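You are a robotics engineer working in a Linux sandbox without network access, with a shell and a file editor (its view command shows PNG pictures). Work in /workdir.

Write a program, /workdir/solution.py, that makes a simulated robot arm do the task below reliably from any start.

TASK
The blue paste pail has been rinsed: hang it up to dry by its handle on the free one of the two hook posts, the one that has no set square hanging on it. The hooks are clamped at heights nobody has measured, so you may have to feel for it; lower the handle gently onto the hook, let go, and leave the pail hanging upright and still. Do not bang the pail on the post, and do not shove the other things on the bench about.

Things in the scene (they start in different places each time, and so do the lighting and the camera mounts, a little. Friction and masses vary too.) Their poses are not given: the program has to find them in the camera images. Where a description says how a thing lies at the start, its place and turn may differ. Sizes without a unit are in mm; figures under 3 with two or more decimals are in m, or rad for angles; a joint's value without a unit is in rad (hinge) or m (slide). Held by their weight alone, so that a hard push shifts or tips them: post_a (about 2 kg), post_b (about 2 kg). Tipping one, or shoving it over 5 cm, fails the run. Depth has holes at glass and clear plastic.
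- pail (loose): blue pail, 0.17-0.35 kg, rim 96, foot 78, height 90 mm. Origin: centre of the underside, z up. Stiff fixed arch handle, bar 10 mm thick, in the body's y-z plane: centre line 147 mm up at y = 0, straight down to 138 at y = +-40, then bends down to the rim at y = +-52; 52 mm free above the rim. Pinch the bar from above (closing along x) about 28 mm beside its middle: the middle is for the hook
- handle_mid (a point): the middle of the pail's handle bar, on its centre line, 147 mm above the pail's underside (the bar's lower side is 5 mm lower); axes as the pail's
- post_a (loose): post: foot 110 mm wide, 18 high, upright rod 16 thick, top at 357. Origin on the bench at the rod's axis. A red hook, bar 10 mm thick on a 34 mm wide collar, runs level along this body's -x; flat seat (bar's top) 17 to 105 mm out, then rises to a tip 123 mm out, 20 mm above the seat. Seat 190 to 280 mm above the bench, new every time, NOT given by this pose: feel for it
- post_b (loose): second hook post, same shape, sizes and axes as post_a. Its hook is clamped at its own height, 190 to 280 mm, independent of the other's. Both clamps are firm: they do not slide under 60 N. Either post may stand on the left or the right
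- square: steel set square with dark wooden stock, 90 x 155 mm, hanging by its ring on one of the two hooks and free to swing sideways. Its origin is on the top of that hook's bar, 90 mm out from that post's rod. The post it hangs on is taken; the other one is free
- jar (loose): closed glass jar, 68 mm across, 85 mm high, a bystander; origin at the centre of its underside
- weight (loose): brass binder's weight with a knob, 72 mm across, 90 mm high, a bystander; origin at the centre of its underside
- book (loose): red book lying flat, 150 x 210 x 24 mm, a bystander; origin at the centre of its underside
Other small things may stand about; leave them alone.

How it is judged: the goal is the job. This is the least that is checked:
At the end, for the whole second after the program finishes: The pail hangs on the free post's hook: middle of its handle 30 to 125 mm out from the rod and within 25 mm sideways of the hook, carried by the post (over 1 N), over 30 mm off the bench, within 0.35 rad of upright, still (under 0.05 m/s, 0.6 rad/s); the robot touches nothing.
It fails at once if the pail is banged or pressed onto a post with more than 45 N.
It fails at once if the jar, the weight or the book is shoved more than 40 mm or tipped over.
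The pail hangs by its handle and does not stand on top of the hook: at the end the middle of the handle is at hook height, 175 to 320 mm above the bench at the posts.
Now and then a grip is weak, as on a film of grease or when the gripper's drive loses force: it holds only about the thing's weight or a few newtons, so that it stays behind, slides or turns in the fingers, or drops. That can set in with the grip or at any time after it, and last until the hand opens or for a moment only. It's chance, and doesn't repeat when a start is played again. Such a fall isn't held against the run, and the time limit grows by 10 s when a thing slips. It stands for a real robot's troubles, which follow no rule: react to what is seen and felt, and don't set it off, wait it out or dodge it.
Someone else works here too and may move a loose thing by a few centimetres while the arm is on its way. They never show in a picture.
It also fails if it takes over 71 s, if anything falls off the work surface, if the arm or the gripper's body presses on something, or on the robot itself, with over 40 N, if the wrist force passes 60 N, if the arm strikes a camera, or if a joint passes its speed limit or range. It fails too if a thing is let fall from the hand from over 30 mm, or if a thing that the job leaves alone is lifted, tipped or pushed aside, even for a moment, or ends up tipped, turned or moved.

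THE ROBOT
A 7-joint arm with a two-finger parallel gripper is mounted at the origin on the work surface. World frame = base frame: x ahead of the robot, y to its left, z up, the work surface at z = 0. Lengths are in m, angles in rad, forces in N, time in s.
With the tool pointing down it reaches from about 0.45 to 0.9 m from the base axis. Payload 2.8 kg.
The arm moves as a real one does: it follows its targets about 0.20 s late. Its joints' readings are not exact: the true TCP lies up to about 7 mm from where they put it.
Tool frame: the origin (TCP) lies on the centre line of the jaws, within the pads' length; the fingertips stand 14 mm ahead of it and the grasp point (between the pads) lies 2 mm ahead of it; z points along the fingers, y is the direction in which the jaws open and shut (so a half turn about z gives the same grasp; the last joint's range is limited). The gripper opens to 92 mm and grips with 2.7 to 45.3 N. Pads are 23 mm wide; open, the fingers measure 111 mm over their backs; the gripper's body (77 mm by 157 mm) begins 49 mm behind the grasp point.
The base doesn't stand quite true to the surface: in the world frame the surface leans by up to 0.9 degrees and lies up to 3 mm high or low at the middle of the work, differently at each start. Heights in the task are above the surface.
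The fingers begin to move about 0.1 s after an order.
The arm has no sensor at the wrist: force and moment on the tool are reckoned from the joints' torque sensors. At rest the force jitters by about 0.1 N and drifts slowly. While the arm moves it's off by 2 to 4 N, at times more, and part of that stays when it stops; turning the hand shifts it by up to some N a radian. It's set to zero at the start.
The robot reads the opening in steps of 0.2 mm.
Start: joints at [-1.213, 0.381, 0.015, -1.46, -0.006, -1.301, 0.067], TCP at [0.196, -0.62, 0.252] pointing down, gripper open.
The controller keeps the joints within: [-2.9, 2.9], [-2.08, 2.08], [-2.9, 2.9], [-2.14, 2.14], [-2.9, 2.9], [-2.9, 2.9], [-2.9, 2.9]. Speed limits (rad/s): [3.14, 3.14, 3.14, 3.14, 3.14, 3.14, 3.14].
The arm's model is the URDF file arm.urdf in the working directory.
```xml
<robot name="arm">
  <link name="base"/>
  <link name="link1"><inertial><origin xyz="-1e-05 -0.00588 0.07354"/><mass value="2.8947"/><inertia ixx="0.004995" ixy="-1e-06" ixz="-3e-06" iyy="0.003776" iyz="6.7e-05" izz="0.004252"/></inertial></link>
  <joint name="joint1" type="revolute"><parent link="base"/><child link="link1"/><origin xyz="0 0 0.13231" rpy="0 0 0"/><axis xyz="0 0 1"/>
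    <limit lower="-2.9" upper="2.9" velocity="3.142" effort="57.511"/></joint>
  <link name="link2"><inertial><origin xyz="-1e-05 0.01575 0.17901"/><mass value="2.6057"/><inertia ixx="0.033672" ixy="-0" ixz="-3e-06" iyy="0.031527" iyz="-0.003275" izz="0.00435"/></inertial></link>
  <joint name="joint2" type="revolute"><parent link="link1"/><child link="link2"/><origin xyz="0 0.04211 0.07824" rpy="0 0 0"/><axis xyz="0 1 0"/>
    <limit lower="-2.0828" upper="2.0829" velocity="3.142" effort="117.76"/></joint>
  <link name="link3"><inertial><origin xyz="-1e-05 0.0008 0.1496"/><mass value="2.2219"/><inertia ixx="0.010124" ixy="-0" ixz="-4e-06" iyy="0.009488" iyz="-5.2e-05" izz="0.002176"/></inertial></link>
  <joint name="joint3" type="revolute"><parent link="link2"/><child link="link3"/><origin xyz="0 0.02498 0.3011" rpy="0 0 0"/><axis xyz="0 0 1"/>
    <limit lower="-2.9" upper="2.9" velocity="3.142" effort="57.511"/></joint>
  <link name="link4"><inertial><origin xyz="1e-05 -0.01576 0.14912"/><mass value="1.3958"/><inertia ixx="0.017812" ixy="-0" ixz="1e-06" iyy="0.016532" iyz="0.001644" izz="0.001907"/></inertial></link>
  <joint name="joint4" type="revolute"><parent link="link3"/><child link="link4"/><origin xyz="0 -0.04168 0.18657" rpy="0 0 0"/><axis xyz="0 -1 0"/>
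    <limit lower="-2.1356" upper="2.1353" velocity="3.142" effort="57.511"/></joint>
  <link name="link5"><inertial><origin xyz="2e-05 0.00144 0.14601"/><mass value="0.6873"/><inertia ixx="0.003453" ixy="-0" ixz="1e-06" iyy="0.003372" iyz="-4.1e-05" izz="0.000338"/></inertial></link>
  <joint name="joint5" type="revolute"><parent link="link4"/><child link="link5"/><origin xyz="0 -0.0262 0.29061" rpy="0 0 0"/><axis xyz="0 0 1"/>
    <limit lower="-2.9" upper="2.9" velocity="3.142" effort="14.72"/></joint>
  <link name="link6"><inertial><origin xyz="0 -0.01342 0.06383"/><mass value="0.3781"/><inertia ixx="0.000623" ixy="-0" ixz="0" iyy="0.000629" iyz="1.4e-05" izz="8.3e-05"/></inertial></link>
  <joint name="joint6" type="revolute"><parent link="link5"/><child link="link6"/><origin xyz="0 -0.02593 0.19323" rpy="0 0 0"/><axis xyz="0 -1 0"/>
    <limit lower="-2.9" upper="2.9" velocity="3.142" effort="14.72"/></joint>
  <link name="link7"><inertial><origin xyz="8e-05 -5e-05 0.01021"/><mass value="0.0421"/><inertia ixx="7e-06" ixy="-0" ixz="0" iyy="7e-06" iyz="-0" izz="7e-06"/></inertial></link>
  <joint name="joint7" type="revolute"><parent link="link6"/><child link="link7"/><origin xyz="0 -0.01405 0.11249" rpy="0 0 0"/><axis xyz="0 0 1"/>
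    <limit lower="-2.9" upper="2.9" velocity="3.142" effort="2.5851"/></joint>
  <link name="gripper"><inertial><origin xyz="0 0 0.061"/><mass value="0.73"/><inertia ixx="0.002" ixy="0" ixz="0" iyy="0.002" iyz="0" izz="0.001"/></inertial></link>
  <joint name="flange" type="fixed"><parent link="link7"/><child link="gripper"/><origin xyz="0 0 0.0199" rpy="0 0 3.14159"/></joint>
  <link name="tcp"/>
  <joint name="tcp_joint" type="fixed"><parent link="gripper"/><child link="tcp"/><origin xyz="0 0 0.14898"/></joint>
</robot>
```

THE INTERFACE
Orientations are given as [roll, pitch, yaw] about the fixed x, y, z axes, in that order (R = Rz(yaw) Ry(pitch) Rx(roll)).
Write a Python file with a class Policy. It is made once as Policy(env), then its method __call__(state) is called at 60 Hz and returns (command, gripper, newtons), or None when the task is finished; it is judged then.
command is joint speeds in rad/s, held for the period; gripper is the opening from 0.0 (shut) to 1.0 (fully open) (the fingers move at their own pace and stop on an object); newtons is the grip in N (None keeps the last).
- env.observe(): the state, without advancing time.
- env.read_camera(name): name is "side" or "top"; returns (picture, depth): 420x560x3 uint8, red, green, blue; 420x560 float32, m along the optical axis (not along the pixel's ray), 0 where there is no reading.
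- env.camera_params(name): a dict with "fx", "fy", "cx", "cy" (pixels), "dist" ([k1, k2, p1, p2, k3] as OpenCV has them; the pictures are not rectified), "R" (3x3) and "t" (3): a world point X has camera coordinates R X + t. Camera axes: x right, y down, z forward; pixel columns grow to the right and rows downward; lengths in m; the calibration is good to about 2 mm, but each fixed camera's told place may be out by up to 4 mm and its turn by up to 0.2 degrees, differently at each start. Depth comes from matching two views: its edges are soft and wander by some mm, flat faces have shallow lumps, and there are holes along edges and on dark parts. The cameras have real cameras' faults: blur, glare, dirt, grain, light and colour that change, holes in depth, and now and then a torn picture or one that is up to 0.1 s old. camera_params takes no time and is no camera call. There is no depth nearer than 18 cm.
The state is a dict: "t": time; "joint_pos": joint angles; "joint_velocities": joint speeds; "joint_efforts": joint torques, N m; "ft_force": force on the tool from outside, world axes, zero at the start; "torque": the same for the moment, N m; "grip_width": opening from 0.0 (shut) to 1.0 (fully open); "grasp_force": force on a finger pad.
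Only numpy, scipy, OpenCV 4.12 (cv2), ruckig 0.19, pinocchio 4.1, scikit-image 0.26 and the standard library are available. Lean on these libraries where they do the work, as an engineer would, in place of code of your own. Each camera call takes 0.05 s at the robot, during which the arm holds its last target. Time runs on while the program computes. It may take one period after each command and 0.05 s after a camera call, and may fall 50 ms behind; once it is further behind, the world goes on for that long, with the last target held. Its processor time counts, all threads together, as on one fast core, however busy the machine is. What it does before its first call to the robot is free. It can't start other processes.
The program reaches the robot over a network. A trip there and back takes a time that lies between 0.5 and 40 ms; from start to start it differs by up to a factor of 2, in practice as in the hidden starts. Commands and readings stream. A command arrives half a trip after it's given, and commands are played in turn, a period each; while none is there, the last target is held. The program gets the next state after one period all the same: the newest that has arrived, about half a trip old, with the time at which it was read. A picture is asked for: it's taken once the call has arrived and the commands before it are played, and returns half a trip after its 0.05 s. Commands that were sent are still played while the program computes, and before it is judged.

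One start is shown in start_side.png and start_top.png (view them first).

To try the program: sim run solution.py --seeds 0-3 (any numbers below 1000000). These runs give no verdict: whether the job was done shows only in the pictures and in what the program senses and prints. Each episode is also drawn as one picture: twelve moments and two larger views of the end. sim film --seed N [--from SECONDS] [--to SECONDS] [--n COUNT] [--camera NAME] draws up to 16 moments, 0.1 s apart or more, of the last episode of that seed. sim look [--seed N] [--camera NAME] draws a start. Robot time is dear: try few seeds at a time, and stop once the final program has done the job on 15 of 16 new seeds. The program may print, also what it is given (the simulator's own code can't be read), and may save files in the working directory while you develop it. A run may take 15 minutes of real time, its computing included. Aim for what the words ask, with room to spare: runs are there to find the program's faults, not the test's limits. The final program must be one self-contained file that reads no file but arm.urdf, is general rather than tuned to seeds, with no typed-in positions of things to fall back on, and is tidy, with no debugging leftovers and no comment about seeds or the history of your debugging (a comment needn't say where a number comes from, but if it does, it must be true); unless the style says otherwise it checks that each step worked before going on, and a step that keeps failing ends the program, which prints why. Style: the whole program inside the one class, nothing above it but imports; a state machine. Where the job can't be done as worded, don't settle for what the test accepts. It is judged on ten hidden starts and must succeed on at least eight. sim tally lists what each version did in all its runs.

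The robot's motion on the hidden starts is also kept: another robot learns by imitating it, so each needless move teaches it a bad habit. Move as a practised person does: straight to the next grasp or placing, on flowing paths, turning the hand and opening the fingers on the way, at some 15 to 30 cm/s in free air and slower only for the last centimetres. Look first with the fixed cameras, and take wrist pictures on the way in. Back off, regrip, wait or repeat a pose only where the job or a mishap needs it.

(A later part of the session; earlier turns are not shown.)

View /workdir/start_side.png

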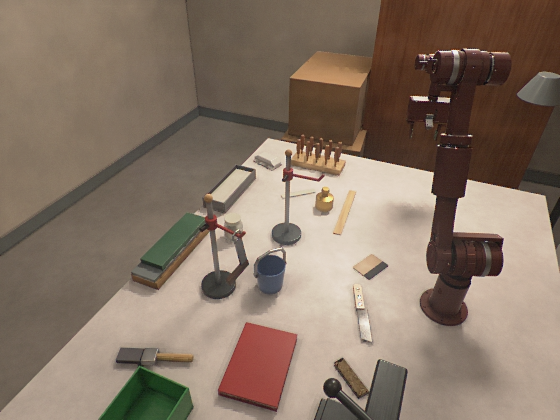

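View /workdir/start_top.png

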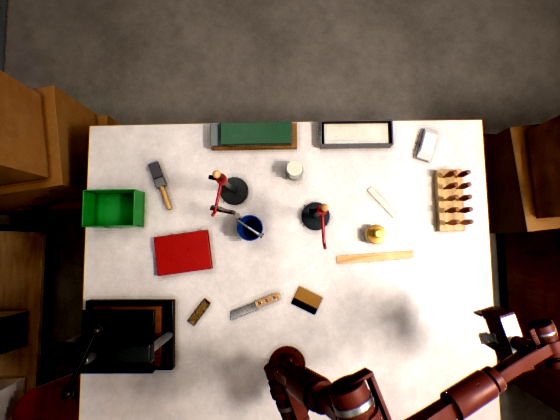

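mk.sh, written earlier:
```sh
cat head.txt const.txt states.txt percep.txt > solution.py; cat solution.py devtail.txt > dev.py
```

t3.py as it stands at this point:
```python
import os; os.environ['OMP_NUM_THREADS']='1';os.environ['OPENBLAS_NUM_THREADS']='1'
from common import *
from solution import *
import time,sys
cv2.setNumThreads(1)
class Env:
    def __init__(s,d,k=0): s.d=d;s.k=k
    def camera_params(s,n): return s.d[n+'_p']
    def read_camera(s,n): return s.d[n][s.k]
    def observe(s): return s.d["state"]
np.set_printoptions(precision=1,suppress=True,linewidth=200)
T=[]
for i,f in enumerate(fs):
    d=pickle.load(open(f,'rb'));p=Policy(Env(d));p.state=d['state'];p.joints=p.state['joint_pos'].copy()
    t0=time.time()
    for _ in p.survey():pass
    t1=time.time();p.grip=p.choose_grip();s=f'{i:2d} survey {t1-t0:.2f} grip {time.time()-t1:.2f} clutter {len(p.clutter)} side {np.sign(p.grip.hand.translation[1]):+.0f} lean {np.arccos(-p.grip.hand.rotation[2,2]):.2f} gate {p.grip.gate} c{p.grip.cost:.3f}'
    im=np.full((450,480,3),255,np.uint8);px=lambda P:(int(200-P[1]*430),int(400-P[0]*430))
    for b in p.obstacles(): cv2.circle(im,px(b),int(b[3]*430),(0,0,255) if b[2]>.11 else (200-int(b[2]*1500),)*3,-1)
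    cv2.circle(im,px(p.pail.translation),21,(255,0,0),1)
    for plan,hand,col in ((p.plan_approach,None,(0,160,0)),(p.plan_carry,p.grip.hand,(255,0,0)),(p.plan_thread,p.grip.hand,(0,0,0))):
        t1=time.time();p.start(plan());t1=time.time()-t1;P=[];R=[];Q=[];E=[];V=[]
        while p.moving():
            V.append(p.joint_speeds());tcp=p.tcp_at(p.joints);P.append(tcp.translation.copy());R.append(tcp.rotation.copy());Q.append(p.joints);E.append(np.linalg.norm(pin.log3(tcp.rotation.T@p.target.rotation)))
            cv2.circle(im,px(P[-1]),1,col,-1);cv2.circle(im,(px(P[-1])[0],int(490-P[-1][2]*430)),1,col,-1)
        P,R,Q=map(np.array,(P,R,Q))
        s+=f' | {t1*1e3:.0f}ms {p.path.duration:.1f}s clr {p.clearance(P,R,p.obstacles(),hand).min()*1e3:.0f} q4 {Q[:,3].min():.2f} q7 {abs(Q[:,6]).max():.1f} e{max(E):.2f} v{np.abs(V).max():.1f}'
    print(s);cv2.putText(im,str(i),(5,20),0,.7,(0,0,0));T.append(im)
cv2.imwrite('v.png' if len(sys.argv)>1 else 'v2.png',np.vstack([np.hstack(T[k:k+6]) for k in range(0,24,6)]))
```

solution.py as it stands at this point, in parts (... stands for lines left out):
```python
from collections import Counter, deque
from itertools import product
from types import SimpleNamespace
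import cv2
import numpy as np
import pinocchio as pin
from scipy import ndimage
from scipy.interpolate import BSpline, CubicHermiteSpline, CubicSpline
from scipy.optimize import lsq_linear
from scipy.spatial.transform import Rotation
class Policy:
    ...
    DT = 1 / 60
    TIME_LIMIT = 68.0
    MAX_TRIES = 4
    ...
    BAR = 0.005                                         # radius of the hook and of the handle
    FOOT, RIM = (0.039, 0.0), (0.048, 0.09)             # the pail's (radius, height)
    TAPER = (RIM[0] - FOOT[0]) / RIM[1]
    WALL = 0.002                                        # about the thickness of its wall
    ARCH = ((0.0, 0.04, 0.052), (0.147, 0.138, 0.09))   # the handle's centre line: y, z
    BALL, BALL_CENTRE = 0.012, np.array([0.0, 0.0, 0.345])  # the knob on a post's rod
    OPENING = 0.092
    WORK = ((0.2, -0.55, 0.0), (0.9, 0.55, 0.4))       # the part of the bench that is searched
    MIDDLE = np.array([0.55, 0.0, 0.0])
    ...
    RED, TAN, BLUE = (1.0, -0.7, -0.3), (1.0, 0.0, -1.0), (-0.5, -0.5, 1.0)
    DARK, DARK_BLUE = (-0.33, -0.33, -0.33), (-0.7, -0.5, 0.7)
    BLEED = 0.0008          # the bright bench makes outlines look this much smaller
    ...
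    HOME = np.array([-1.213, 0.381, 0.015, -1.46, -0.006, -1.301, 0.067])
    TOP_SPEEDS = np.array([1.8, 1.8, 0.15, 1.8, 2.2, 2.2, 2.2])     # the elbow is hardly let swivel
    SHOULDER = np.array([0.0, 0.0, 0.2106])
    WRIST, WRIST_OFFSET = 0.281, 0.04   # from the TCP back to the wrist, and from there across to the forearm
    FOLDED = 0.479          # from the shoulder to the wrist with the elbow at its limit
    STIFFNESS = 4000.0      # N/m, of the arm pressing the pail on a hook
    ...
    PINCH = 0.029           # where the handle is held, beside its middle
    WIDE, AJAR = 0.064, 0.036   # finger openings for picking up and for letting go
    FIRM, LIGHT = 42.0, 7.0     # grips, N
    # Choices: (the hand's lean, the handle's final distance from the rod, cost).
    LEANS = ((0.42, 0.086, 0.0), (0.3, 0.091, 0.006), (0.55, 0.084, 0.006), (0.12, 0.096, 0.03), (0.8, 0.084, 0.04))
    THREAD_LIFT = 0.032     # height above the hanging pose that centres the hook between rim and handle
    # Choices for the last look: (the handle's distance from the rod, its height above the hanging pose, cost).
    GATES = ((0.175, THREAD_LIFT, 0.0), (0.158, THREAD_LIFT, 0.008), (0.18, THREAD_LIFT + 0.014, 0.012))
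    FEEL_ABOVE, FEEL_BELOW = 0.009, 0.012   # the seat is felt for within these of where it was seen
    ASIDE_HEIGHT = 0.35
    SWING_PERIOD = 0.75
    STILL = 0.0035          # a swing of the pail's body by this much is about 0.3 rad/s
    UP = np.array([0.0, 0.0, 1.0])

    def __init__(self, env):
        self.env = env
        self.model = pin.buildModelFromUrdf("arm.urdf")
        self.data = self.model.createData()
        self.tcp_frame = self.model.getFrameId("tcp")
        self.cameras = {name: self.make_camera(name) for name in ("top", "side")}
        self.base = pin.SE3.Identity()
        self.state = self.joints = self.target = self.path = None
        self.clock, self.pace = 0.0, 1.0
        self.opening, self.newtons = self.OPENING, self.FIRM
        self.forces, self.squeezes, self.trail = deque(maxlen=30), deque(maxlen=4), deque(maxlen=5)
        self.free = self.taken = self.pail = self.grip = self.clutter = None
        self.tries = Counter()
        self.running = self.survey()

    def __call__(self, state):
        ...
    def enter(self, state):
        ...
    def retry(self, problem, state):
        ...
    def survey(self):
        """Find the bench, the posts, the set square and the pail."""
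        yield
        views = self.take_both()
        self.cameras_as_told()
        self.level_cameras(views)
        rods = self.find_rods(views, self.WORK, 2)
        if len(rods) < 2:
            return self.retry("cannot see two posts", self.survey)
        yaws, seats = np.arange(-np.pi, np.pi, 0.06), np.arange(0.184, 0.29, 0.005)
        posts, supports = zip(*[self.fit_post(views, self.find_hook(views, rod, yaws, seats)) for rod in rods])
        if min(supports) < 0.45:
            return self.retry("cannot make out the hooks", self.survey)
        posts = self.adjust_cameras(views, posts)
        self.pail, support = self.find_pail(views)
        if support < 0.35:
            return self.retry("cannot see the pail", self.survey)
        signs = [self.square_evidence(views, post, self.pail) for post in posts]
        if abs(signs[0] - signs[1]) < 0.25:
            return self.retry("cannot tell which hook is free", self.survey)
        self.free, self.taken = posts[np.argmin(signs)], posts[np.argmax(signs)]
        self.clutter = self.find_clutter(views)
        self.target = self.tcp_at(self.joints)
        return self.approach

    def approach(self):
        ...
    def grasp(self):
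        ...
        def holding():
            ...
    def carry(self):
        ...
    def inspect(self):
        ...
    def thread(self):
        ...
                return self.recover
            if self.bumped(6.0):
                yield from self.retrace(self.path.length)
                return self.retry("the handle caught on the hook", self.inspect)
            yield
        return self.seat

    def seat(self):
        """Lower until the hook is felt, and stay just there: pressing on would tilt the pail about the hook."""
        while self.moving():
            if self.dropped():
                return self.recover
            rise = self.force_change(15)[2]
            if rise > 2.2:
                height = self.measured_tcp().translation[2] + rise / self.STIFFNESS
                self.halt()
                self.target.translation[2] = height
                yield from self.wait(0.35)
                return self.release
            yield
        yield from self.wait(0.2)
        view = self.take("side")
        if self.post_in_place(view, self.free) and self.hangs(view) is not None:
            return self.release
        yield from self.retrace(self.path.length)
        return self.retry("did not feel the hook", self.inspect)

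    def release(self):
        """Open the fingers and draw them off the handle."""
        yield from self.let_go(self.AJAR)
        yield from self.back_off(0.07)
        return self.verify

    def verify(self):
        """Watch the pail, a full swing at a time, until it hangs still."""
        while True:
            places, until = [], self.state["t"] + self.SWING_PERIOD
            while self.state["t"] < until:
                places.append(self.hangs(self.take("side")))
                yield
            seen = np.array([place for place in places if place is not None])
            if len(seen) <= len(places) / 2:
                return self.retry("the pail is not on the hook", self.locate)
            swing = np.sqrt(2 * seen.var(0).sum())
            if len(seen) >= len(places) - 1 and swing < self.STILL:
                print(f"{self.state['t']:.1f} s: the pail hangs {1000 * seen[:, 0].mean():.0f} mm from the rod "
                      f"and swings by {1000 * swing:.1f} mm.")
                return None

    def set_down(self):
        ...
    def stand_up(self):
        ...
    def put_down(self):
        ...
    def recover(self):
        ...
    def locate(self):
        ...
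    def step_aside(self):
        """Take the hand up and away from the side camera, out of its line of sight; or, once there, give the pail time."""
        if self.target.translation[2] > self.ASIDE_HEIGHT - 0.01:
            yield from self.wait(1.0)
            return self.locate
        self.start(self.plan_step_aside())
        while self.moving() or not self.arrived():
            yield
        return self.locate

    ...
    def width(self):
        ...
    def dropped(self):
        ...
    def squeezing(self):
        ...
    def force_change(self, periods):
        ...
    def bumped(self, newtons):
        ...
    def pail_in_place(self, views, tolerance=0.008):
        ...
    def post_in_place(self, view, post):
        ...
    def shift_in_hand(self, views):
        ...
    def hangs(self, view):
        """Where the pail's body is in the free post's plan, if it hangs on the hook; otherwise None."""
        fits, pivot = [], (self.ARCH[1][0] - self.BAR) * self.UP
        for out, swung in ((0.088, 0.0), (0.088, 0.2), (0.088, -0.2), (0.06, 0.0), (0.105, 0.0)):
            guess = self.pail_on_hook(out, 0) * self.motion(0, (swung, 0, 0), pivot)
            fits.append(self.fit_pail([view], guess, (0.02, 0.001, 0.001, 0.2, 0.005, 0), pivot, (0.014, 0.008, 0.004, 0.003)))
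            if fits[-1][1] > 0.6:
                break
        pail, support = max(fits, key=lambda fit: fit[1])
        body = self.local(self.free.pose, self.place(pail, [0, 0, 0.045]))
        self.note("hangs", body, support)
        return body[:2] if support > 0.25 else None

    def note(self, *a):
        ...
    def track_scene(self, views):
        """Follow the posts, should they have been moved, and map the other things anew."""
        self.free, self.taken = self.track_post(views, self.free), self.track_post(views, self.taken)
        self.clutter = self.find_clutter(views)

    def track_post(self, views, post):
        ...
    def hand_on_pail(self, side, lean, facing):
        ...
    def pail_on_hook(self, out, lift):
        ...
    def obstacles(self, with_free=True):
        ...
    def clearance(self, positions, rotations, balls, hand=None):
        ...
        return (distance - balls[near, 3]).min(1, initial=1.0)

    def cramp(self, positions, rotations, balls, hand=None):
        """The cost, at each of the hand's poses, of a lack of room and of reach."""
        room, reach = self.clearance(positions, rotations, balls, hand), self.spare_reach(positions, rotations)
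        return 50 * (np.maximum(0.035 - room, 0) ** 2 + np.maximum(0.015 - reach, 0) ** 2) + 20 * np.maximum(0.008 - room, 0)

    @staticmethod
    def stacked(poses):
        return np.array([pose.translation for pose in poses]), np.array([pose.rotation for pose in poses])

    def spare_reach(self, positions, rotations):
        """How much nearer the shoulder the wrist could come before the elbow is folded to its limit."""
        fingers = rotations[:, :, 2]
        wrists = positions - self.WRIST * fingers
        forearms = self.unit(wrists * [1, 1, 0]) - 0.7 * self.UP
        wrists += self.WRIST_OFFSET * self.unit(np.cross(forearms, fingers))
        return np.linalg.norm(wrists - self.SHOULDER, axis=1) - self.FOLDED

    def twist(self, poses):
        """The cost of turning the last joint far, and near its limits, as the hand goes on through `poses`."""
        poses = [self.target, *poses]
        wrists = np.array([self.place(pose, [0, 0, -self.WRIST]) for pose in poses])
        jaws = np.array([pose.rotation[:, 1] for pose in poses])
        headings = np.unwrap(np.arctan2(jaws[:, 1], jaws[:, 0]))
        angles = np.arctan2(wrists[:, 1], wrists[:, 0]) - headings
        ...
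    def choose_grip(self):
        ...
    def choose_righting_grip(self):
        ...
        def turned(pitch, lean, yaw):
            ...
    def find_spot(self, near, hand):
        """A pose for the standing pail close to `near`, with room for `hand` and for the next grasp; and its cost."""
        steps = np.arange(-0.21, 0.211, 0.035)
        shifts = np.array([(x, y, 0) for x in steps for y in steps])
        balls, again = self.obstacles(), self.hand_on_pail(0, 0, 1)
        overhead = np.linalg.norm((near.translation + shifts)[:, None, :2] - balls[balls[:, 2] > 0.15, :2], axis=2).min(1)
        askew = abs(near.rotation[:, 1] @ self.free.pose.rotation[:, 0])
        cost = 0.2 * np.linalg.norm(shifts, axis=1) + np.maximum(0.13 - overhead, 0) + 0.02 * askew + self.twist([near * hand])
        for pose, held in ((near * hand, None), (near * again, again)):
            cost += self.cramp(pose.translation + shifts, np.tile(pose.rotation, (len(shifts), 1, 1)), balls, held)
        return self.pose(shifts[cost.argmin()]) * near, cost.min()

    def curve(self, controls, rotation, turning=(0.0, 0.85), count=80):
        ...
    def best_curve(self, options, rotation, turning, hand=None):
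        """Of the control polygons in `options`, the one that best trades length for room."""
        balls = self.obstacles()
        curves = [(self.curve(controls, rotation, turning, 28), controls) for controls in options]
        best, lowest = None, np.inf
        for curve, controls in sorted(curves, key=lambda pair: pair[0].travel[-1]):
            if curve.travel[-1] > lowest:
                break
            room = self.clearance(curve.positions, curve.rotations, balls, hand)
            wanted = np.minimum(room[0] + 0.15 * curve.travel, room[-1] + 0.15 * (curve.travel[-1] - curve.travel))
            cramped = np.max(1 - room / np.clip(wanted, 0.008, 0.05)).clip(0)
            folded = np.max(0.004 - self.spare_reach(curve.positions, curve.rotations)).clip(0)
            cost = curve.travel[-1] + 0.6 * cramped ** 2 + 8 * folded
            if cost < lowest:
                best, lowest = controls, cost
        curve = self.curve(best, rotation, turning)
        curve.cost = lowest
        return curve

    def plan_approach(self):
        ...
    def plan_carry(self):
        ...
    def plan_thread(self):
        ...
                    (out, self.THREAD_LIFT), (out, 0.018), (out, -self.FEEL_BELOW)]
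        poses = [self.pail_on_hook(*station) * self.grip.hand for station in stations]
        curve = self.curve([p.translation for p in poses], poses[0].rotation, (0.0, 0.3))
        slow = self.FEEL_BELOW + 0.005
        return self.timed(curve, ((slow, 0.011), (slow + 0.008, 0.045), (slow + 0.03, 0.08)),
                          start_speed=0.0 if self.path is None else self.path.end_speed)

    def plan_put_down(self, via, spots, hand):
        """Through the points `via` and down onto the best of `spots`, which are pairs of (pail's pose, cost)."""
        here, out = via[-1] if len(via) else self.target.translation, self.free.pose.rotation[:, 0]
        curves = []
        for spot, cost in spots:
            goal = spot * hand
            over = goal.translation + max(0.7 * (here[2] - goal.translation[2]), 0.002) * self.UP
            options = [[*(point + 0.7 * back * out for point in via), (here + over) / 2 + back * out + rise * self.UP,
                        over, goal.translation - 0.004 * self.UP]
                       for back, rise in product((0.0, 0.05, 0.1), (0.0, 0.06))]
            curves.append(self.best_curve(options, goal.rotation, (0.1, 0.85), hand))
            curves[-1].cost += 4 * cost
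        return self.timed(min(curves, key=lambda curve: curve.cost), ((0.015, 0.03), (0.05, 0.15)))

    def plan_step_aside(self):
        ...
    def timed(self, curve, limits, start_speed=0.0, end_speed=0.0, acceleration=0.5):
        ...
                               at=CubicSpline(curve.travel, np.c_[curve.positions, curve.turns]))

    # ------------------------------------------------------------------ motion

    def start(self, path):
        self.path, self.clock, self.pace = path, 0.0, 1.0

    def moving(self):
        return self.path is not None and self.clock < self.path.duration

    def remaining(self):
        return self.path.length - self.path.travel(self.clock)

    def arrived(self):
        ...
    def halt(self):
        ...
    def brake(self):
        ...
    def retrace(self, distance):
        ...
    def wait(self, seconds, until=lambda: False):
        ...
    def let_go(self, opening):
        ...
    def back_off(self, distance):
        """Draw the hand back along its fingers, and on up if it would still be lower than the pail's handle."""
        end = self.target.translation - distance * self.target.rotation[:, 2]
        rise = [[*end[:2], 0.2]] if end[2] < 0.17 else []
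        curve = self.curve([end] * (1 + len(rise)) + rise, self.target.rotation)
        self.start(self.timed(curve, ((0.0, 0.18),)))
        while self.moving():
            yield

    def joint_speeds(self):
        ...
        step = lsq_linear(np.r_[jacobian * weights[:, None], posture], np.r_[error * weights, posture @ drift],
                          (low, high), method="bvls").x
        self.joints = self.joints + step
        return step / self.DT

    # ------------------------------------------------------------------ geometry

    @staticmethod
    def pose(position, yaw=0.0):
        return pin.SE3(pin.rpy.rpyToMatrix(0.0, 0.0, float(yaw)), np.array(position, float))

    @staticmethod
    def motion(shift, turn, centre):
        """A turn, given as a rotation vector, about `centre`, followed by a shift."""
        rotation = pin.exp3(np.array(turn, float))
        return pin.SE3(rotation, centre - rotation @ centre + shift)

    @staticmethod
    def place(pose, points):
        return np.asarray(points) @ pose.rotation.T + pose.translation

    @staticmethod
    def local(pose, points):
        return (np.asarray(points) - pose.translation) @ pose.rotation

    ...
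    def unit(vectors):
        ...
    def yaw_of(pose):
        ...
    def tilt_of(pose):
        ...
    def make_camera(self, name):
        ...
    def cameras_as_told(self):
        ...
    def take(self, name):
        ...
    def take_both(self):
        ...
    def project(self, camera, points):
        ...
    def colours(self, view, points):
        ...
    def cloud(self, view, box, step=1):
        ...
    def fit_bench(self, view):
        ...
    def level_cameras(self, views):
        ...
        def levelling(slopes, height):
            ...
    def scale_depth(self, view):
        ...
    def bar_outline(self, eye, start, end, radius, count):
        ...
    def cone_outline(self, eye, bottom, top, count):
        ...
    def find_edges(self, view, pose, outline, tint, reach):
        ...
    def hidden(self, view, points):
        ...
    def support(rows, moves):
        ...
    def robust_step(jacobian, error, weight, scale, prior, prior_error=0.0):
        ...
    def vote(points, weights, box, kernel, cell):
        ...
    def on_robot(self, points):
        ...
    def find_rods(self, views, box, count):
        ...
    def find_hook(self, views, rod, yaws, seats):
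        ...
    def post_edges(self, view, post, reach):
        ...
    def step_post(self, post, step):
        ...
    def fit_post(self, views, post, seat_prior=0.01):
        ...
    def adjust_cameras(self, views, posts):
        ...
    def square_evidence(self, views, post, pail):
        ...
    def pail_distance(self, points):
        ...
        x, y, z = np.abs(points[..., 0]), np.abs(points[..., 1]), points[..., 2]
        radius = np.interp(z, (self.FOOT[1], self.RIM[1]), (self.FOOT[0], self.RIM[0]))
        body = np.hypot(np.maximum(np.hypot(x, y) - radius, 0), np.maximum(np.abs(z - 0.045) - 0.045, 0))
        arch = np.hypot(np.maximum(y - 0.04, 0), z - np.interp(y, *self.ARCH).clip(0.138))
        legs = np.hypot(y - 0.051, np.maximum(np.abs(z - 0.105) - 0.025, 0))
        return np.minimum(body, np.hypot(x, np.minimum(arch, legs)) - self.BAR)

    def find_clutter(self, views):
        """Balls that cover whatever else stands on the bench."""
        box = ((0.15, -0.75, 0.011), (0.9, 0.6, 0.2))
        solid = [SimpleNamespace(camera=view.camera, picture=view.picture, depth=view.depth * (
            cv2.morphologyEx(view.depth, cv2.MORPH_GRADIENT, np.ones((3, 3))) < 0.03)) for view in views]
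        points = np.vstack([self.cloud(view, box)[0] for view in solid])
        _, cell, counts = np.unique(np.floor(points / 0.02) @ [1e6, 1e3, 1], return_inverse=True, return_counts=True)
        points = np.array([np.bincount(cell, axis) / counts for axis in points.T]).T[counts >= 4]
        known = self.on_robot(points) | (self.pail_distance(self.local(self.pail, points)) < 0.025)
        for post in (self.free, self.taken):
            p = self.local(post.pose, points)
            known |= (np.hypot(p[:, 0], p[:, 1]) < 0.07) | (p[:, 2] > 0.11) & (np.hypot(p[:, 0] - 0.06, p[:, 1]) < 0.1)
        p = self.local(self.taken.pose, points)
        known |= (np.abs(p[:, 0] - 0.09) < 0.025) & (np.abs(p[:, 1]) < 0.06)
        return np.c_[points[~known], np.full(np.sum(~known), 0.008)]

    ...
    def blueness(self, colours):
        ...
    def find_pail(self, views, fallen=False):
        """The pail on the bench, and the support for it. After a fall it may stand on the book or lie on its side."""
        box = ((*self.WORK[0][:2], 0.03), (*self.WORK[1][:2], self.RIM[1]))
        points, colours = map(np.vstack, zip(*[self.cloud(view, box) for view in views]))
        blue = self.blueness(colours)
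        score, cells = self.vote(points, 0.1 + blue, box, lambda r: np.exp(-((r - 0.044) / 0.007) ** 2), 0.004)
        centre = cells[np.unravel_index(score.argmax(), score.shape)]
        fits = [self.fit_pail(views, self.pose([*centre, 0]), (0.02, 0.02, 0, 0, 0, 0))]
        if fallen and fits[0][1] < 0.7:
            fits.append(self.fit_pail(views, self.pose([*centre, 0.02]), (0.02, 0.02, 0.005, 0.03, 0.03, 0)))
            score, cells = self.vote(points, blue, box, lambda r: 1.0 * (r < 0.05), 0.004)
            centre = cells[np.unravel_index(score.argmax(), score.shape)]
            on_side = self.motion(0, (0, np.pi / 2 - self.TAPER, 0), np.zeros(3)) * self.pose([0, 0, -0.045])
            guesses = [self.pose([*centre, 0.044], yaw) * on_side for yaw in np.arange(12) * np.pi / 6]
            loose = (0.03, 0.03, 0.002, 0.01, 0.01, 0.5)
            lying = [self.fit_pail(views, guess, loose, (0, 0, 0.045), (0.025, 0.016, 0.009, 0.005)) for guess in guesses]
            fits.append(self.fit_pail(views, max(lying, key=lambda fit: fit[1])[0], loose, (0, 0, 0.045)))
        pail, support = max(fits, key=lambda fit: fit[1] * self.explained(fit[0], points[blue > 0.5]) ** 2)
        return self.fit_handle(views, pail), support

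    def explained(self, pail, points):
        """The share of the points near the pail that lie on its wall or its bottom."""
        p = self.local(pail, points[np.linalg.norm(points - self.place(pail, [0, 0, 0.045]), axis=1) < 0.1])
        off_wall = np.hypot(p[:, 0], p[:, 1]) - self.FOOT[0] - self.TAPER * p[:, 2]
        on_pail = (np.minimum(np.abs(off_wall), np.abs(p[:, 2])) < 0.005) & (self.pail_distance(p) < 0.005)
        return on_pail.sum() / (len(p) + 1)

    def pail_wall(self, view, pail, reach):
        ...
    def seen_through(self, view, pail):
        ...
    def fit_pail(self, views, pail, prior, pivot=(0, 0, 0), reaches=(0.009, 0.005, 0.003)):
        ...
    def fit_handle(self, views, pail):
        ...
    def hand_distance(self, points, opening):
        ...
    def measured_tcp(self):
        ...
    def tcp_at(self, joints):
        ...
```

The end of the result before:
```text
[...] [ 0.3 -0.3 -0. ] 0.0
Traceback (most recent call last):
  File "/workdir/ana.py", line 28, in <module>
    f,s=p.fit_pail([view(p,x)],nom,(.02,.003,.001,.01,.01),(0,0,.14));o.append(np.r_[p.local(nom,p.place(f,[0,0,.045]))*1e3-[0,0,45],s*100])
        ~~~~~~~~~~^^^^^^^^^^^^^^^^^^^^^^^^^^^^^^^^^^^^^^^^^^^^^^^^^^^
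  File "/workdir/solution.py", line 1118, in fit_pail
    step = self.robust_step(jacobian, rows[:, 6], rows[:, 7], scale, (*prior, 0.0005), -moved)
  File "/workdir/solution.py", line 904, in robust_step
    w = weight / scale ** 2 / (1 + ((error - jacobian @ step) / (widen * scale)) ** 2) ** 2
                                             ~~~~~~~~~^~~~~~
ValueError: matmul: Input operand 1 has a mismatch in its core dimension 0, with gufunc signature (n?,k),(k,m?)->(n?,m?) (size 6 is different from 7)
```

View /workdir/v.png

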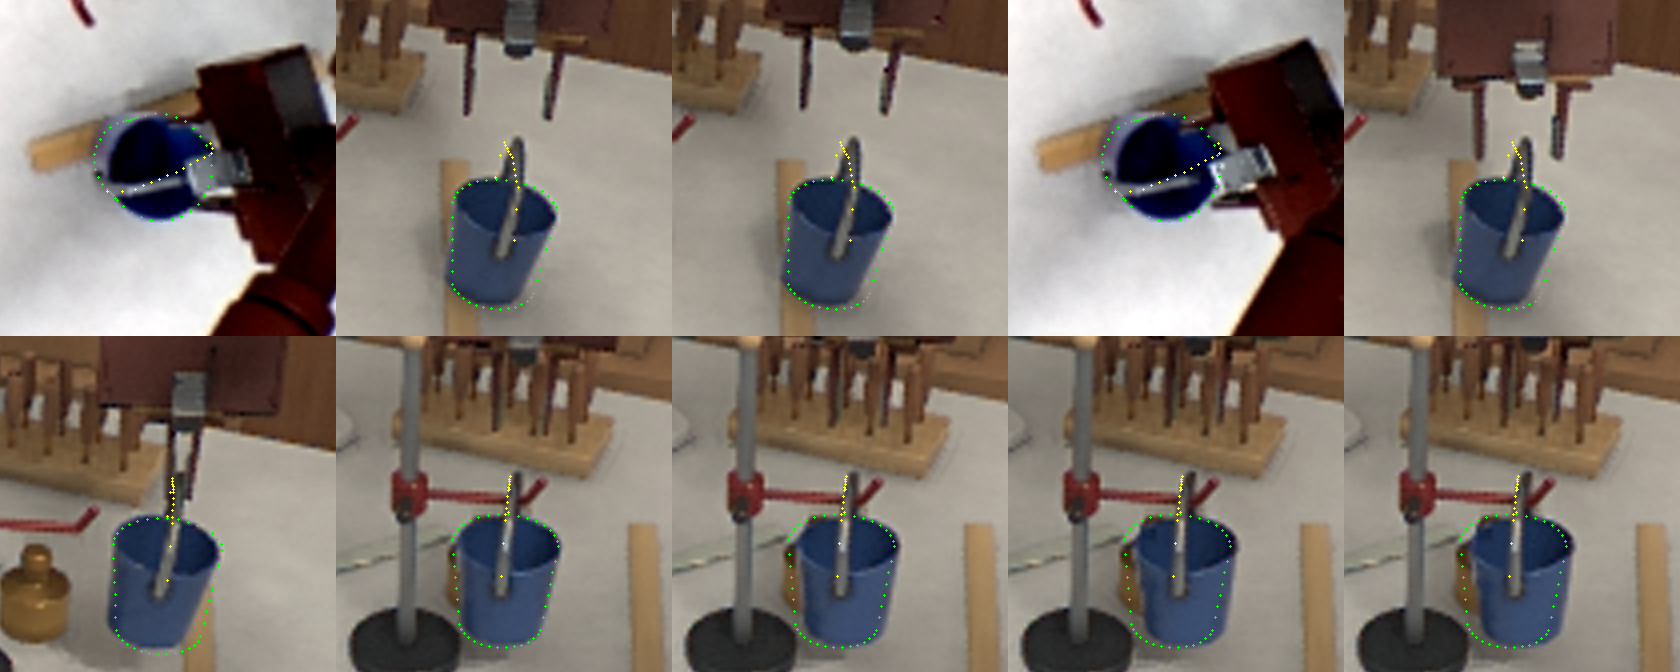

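```bash
cd /workdir; python - <<'E'
s=open('states.txt').read()
def sub(name,new,nxt):
    global s
    a=s.index('    def '+name+'(');b=s.index(nxt,a);s=s[:a]+new+s[b:]
sub('seat','''    def seat(self):
        """Lower until the hook is felt, and stay just there: pressing on would tilt the pail about the hook."""
        felt = False
        while self.moving() and not felt:
            yield
            if self.dropped():
                return self.recover
            rise = self.force_change(15)[2]
            felt = rise > 2.2
        self.halt()
        if felt:
            self.target.translation[2] = self.measured_tcp().translation[2] + rise / self.STIFFNESS
        yield from self.wait(0.25)
        view = self.take("side")
        body = self.hangs(view)
        if not self.post_in_place(view, self.free) or not felt and body is None:
            yield from self.follow(self.plan_unthread())
            return self.retry("the handle is not on the hook", self.inspect)
        return self.release if body is None or abs(body[1]) < self.PLUMB else self.level

    def level(self):
        """The pail has turned in the fingers: turn it back about the hook, or it would swing when let go."""
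        print(f"{self.state['t']:.1f} s: the pail is not plumb on the hook")
        for _ in range(3):
            body = self.hangs(self.take("side"))
            if body is None or abs(body[1]) < self.PLUMB / 2:
                break
            yield from self.follow(self.plan_level(body[1]))
            yield from self.wait(0.3)
        return self.release

''','    def release')
s=s.replace('''    def plan_put_down(''','''    def plan_unthread(self):
        stations = [(self.grip.out, self.THREAD_LIFT), (self.grip.out, self.THREAD_LIFT), (0.135, self.THREAD_LIFT), self.grip.gate]
        poses = [self.pail_on_hook(*station) * self.grip.hand for station in stations]
        return self.timed(self.curve([pose.translation for pose in poses], poses[0].rotation), ((0.0, 0.06),))

    def plan_level(self, sideways):
        """Turn about the hook so as to bring the pail's body back by `sideways`."""
        angle = np.clip(-sideways / (self.ARCH[1][0] - self.BAR - self.CENTRE[2]), -0.3, 0.3)
        hook = self.place(self.free.pose, [0, 0, self.free.seat - self.BAR])
        goal = self.motion(0, angle * self.free.pose.rotation[:, 0], hook) * self.target
        # Leaning the hand less would bring its body against the rod.
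        rotation = goal.rotation if goal.translation[2] < self.target.translation[2] else self.target.rotation
        return self.timed(self.curve([goal.translation], rotation, (0.0, 1.0)), ((0.0, 0.015),))

    def plan_put_down(''')
s=s.replace('''        self.start(self.timed(curve, ((0.0, 0.18),)))
        while self.moving():
            yield
''','''        yield from self.follow(self.timed(curve, ((0.0, 0.18),)))
''').replace('''    def moving(self):''','''    def follow(self, path):
        self.start(path)
        while self.moving():
            yield

    def moving(self):''').replace('''        self.start(self.plan_step_aside())
        while self.moving() or not self.arrived():
            yield
''','''        yield from self.follow(self.plan_step_aside())
        yield from self.wait(0.2)
''')
s=s.replace("cramped = np.max(1 - room / np.clip(wanted, 0.008, 0.05)).clip(0)","cramped = np.max((wanted.clip(None, 0.05) - room) / wanted.clip(0.01, 0.05)).clip(0)")
s=s.replace("balls, again = self.obstacles(), self.hand_on_pail(0, 0, 1)","balls, again = np.r_[self.obstacles(), self.flat_things], self.hand_on_pail(0, 0, 1)")
s=s.replace("        self.clutter = self.find_clutter(views)\n        self.target","        self.clutter, self.flat_things = self.find_clutter(views), self.find_flat_things(views[0])\n        self.target")
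s=s.replace("[0, 0, 0.045]","self.CENTRE").replace("(0, 0, 0.045)","self.CENTRE")
open('states.txt','w').write(s)
s=open('percep.txt').read()
s=s.replace('''        _, cell, counts = np.unique(np.floor(points / 0.02) @ [1e6, 1e3, 1], return_inverse=True, return_counts=True)
        points = np.array([np.bincount(cell, axis) / counts for axis in points.T]).T[counts >= 4]
''','''        points = self.thinned(points)
''').replace('''    def find_clutter(''','''    @staticmethod
    def thinned(points):
        """The mean of the points in each 2 cm cube that holds several."""
        _, cube, counts = np.unique(np.floor(points / 0.02) @ [1e6, 1e3, 1], return_inverse=True, return_counts=True)
        return np.array([np.bincount(cube, axis) / counts for axis in points.T]).T[counts >= 4]

    def find_flat_things(self, view):
        """Balls that cover the things too flat to show in depth, found by their not being grey or blue."""
        points, colours = self.cloud(view, ((*self.WORK[0][:2], -0.01), (*self.WORK[1][:2], 0.012)))
        points = self.thinned(points[colours[:, :2].max(1) > 1.25 * colours[:, 2] + 0.05] * [1, 1, 0])
        return np.c_[points, np.full(len(points), 0.008)]

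    def find_clutter(''')
s=s.replace("[0, 0, 0.045]","self.CENTRE").replace("(0, 0, 0.045)","self.CENTRE").replace("self.pose([0, 0, -0.045])","self.pose(-self.CENTRE)")
open('percep.txt','w').write(s)
s=open('const.txt').read()
s=s.replace("    TAPER =","    CENTRE = np.array([0.0, 0.0, 0.045])                # of the pail's body\n    TAPER =").replace("self.clutter = None","self.clutter = self.flat_things = None")
s=s.replace("    SWING_PERIOD","    PLUMB = 0.007           # how far the pail's body may be beside the hook when it is let go\n    SWING_PERIOD")
open('const.txt','w').write(s)
E
sed -i "s/k=='hand' or s.name not in('verify',)/s.name!='verify'/; s/'clutter')/'clutter','flat_things')/" devtail.txt
sed -i 's/for b in p.obstacles():/for b in np.r_[p.obstacles(),p.flat_things]:/' t3.py; sh mk.sh; python t3.py | cut -c1-190 | head -3; python mc.py | head -9; mv logs/* old/; cat dev.py soft.txt > dev_soft.py; sim run dev_soft.py --seeds 1,2,9 | grep -v drawn
```

View /workdir/v2.png

```text
 0 survey 0.21 grip 0.03 clutter 831 side -1 lean 0.12 gate [0.175, 0.032] c0.032 | 14ms 3.5s clr 30 q4 -1.97 q7 1.0 e0.00 v0.6 | 11ms 1.6s clr 21 q4 -1.92 q7 1.1 e0.00 v0.4 | 1ms 3.5s clr -
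 1 survey 0.21 grip 0.04 clutter 773 side -1 lean 0.42 gate [0.175, 0.032] c0.001 | 9ms 3.4s clr 53 q4 -1.99 q7 1.1 e0.00 v0.6 | 10ms 2.0s clr 21 q4 -1.99 q7 1.8 e0.00 v0.6 | 2ms 3.6s clr -9
 2 survey 0.21 grip 0.04 clutter 831 side -1 lean 0.42 gate [0.175, 0.032] c0.001 | 9ms 3.9s clr 59 q4 -1.96 q7 1.1 e0.00 v0.5 | 10ms 1.8s clr 21 q4 -1.93 q7 2.1 e0.00 v1.3 | 2ms 3.6s clr -9
seed cost lean | clr err v q7 T | clr err v q7 T
[[  0.     0.     0.12   4.41   0.     0.38   0.16   2.69   4.42   0.     0.3    0.51   1.19]
 [  7.98   0.     0.12  15.6    0.     0.4    0.28   2.77  11.91   0.     0.34   0.67   1.32]
 [ 19.95   0.     0.12  22.43   0.     0.43   0.41   2.86  19.06   0.     0.39   0.79   1.41]
 [199.5    0.     0.42  54.6    0.     0.6    0.95   3.69  20.63   0.     0.6    1.51   2.02]
 [379.05   0.06   0.42 122.75   0.     1.2    2.18   4.54  20.63   0.     1.31   2.36   3.23]
 [391.02   0.1    0.55 140.03   0.04   1.39   2.33   4.67  20.63   0.     1.4    2.41   3.41]
 [399.     0.35   0.8  200.79   0.15   1.73   2.47   4.98  20.63   0.     1.64   2.62   3.85]]
[[  3.     0.12   0.12  46.1    0.07   0.59   0.25   2.97  20.63   0.     1.2    1.21   1.65]
seed 1: ran (19.45 s, 0.29 s of it while the program computed)
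  peaks (forces smoothed over 0.04 s; joint_speed as a share of its limit): {'wrist_N': 7.18, 'joint_speed': 0.2}
  printed:
    inject 5.5917 carry
        6.7083 hand [ -6.4 -18.2  -2.   18.3] 0.62
        7.0083 hand [ -3.5 -13.6   1.   13.6] 0.67
    7.0 s: the pail has slipped in the fingers
    10.2 s: the pail was put down to be taken anew
        13.5833 hand [-3.2 -2.  -1.2  1.5] 0.97
        16.1 hangs [84.6  3.6 94.6] 0.88
    17.9 s: the pail hangs 85 mm from the rod and swings by 2.9 mm.
    logs/1799221981_7709.pkl [(0.02, 'approach'), (4.15, 'grasp'), (4.51, 'carry'), (6.71, 'inspect'), (7.01, 'set_down'), (10.15, 'locate'), (10.29, 'approach'), (11.54, 'grasp'), (11.9, 'carry'), (13.58, 'thread'), (15.15, 'seat'), (16.1, 'release'), (17.11, 'verify'), (17.88, 'END')]
seed 2: ran (12.97 s, 0.25 s of it while the program computed)
  peaks (forces smoothed over 0.04 s; joint_speed as a share of its limit): {'wrist_N': 3.54, 'joint_speed': 0.21}
  printed:
        6.1833 hand [ 1.3 -2.4 -1.1  0.5] 0.94
    inject 6.5417 thread
        8.2083 hangs [ 82.   13.2 152.9] 0.69
    8.2 s: the pail is not plumb on the hook
        8.2083 hangs [ 82.   13.3 152.6] 0.7
        8.9583 hangs [ 81.4  10.8 152.5] 0.72
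        9.5917 hangs [ 81.4   2.9 152.2] 0.67
    11.3 s: the pail hangs 81 mm from the rod and swings by 1.9 mm.
    logs/1799221965_7710.pkl [(0.02, 'approach'), (3.83, 'grasp'), (4.2, 'carry'), (6.18, 'thread'), (7.71, 'seat'), (8.21, 'level'), (9.59, 'release'), (10.6, 'verify'), (11.35, 'END')]
seed 9: ran (12.72 s, 0.15 s of it while the program computed)
  peaks (forces smoothed over 0.04 s; joint_speed as a share of its limit): {'wrist_N': 3.4, 'joint_speed': 0.19}
  printed:
        5.925 hand [-1.4  0.9  0.   0.2] 0.98
    inject 6.2833 thread
        7.8167 hangs [ 94.5  21.9 136.1] 0.83
    7.8 s: the pail is not plumb on the hook
        7.8167 hangs [ 94.8  21.6 136.2] 0.83
        8.75 hangs [ 93.3  12.5 133.3] 0.89
        9.4333 hangs [ 93.    1.1 132.8] 0.97
    11.2 s: the pail hangs 92 mm from the rod and swings by 1.6 mm.
    logs/1799221966_7713.pkl [(0.02, 'approach'), (3.96, 'grasp'), (4.33, 'carry'), (5.92, 'thread'), (7.37, 'seat'), (7.82, 'level'), (9.43, 'release'), (10.44, 'verify'), (11.19, 'END')]
3 run
```

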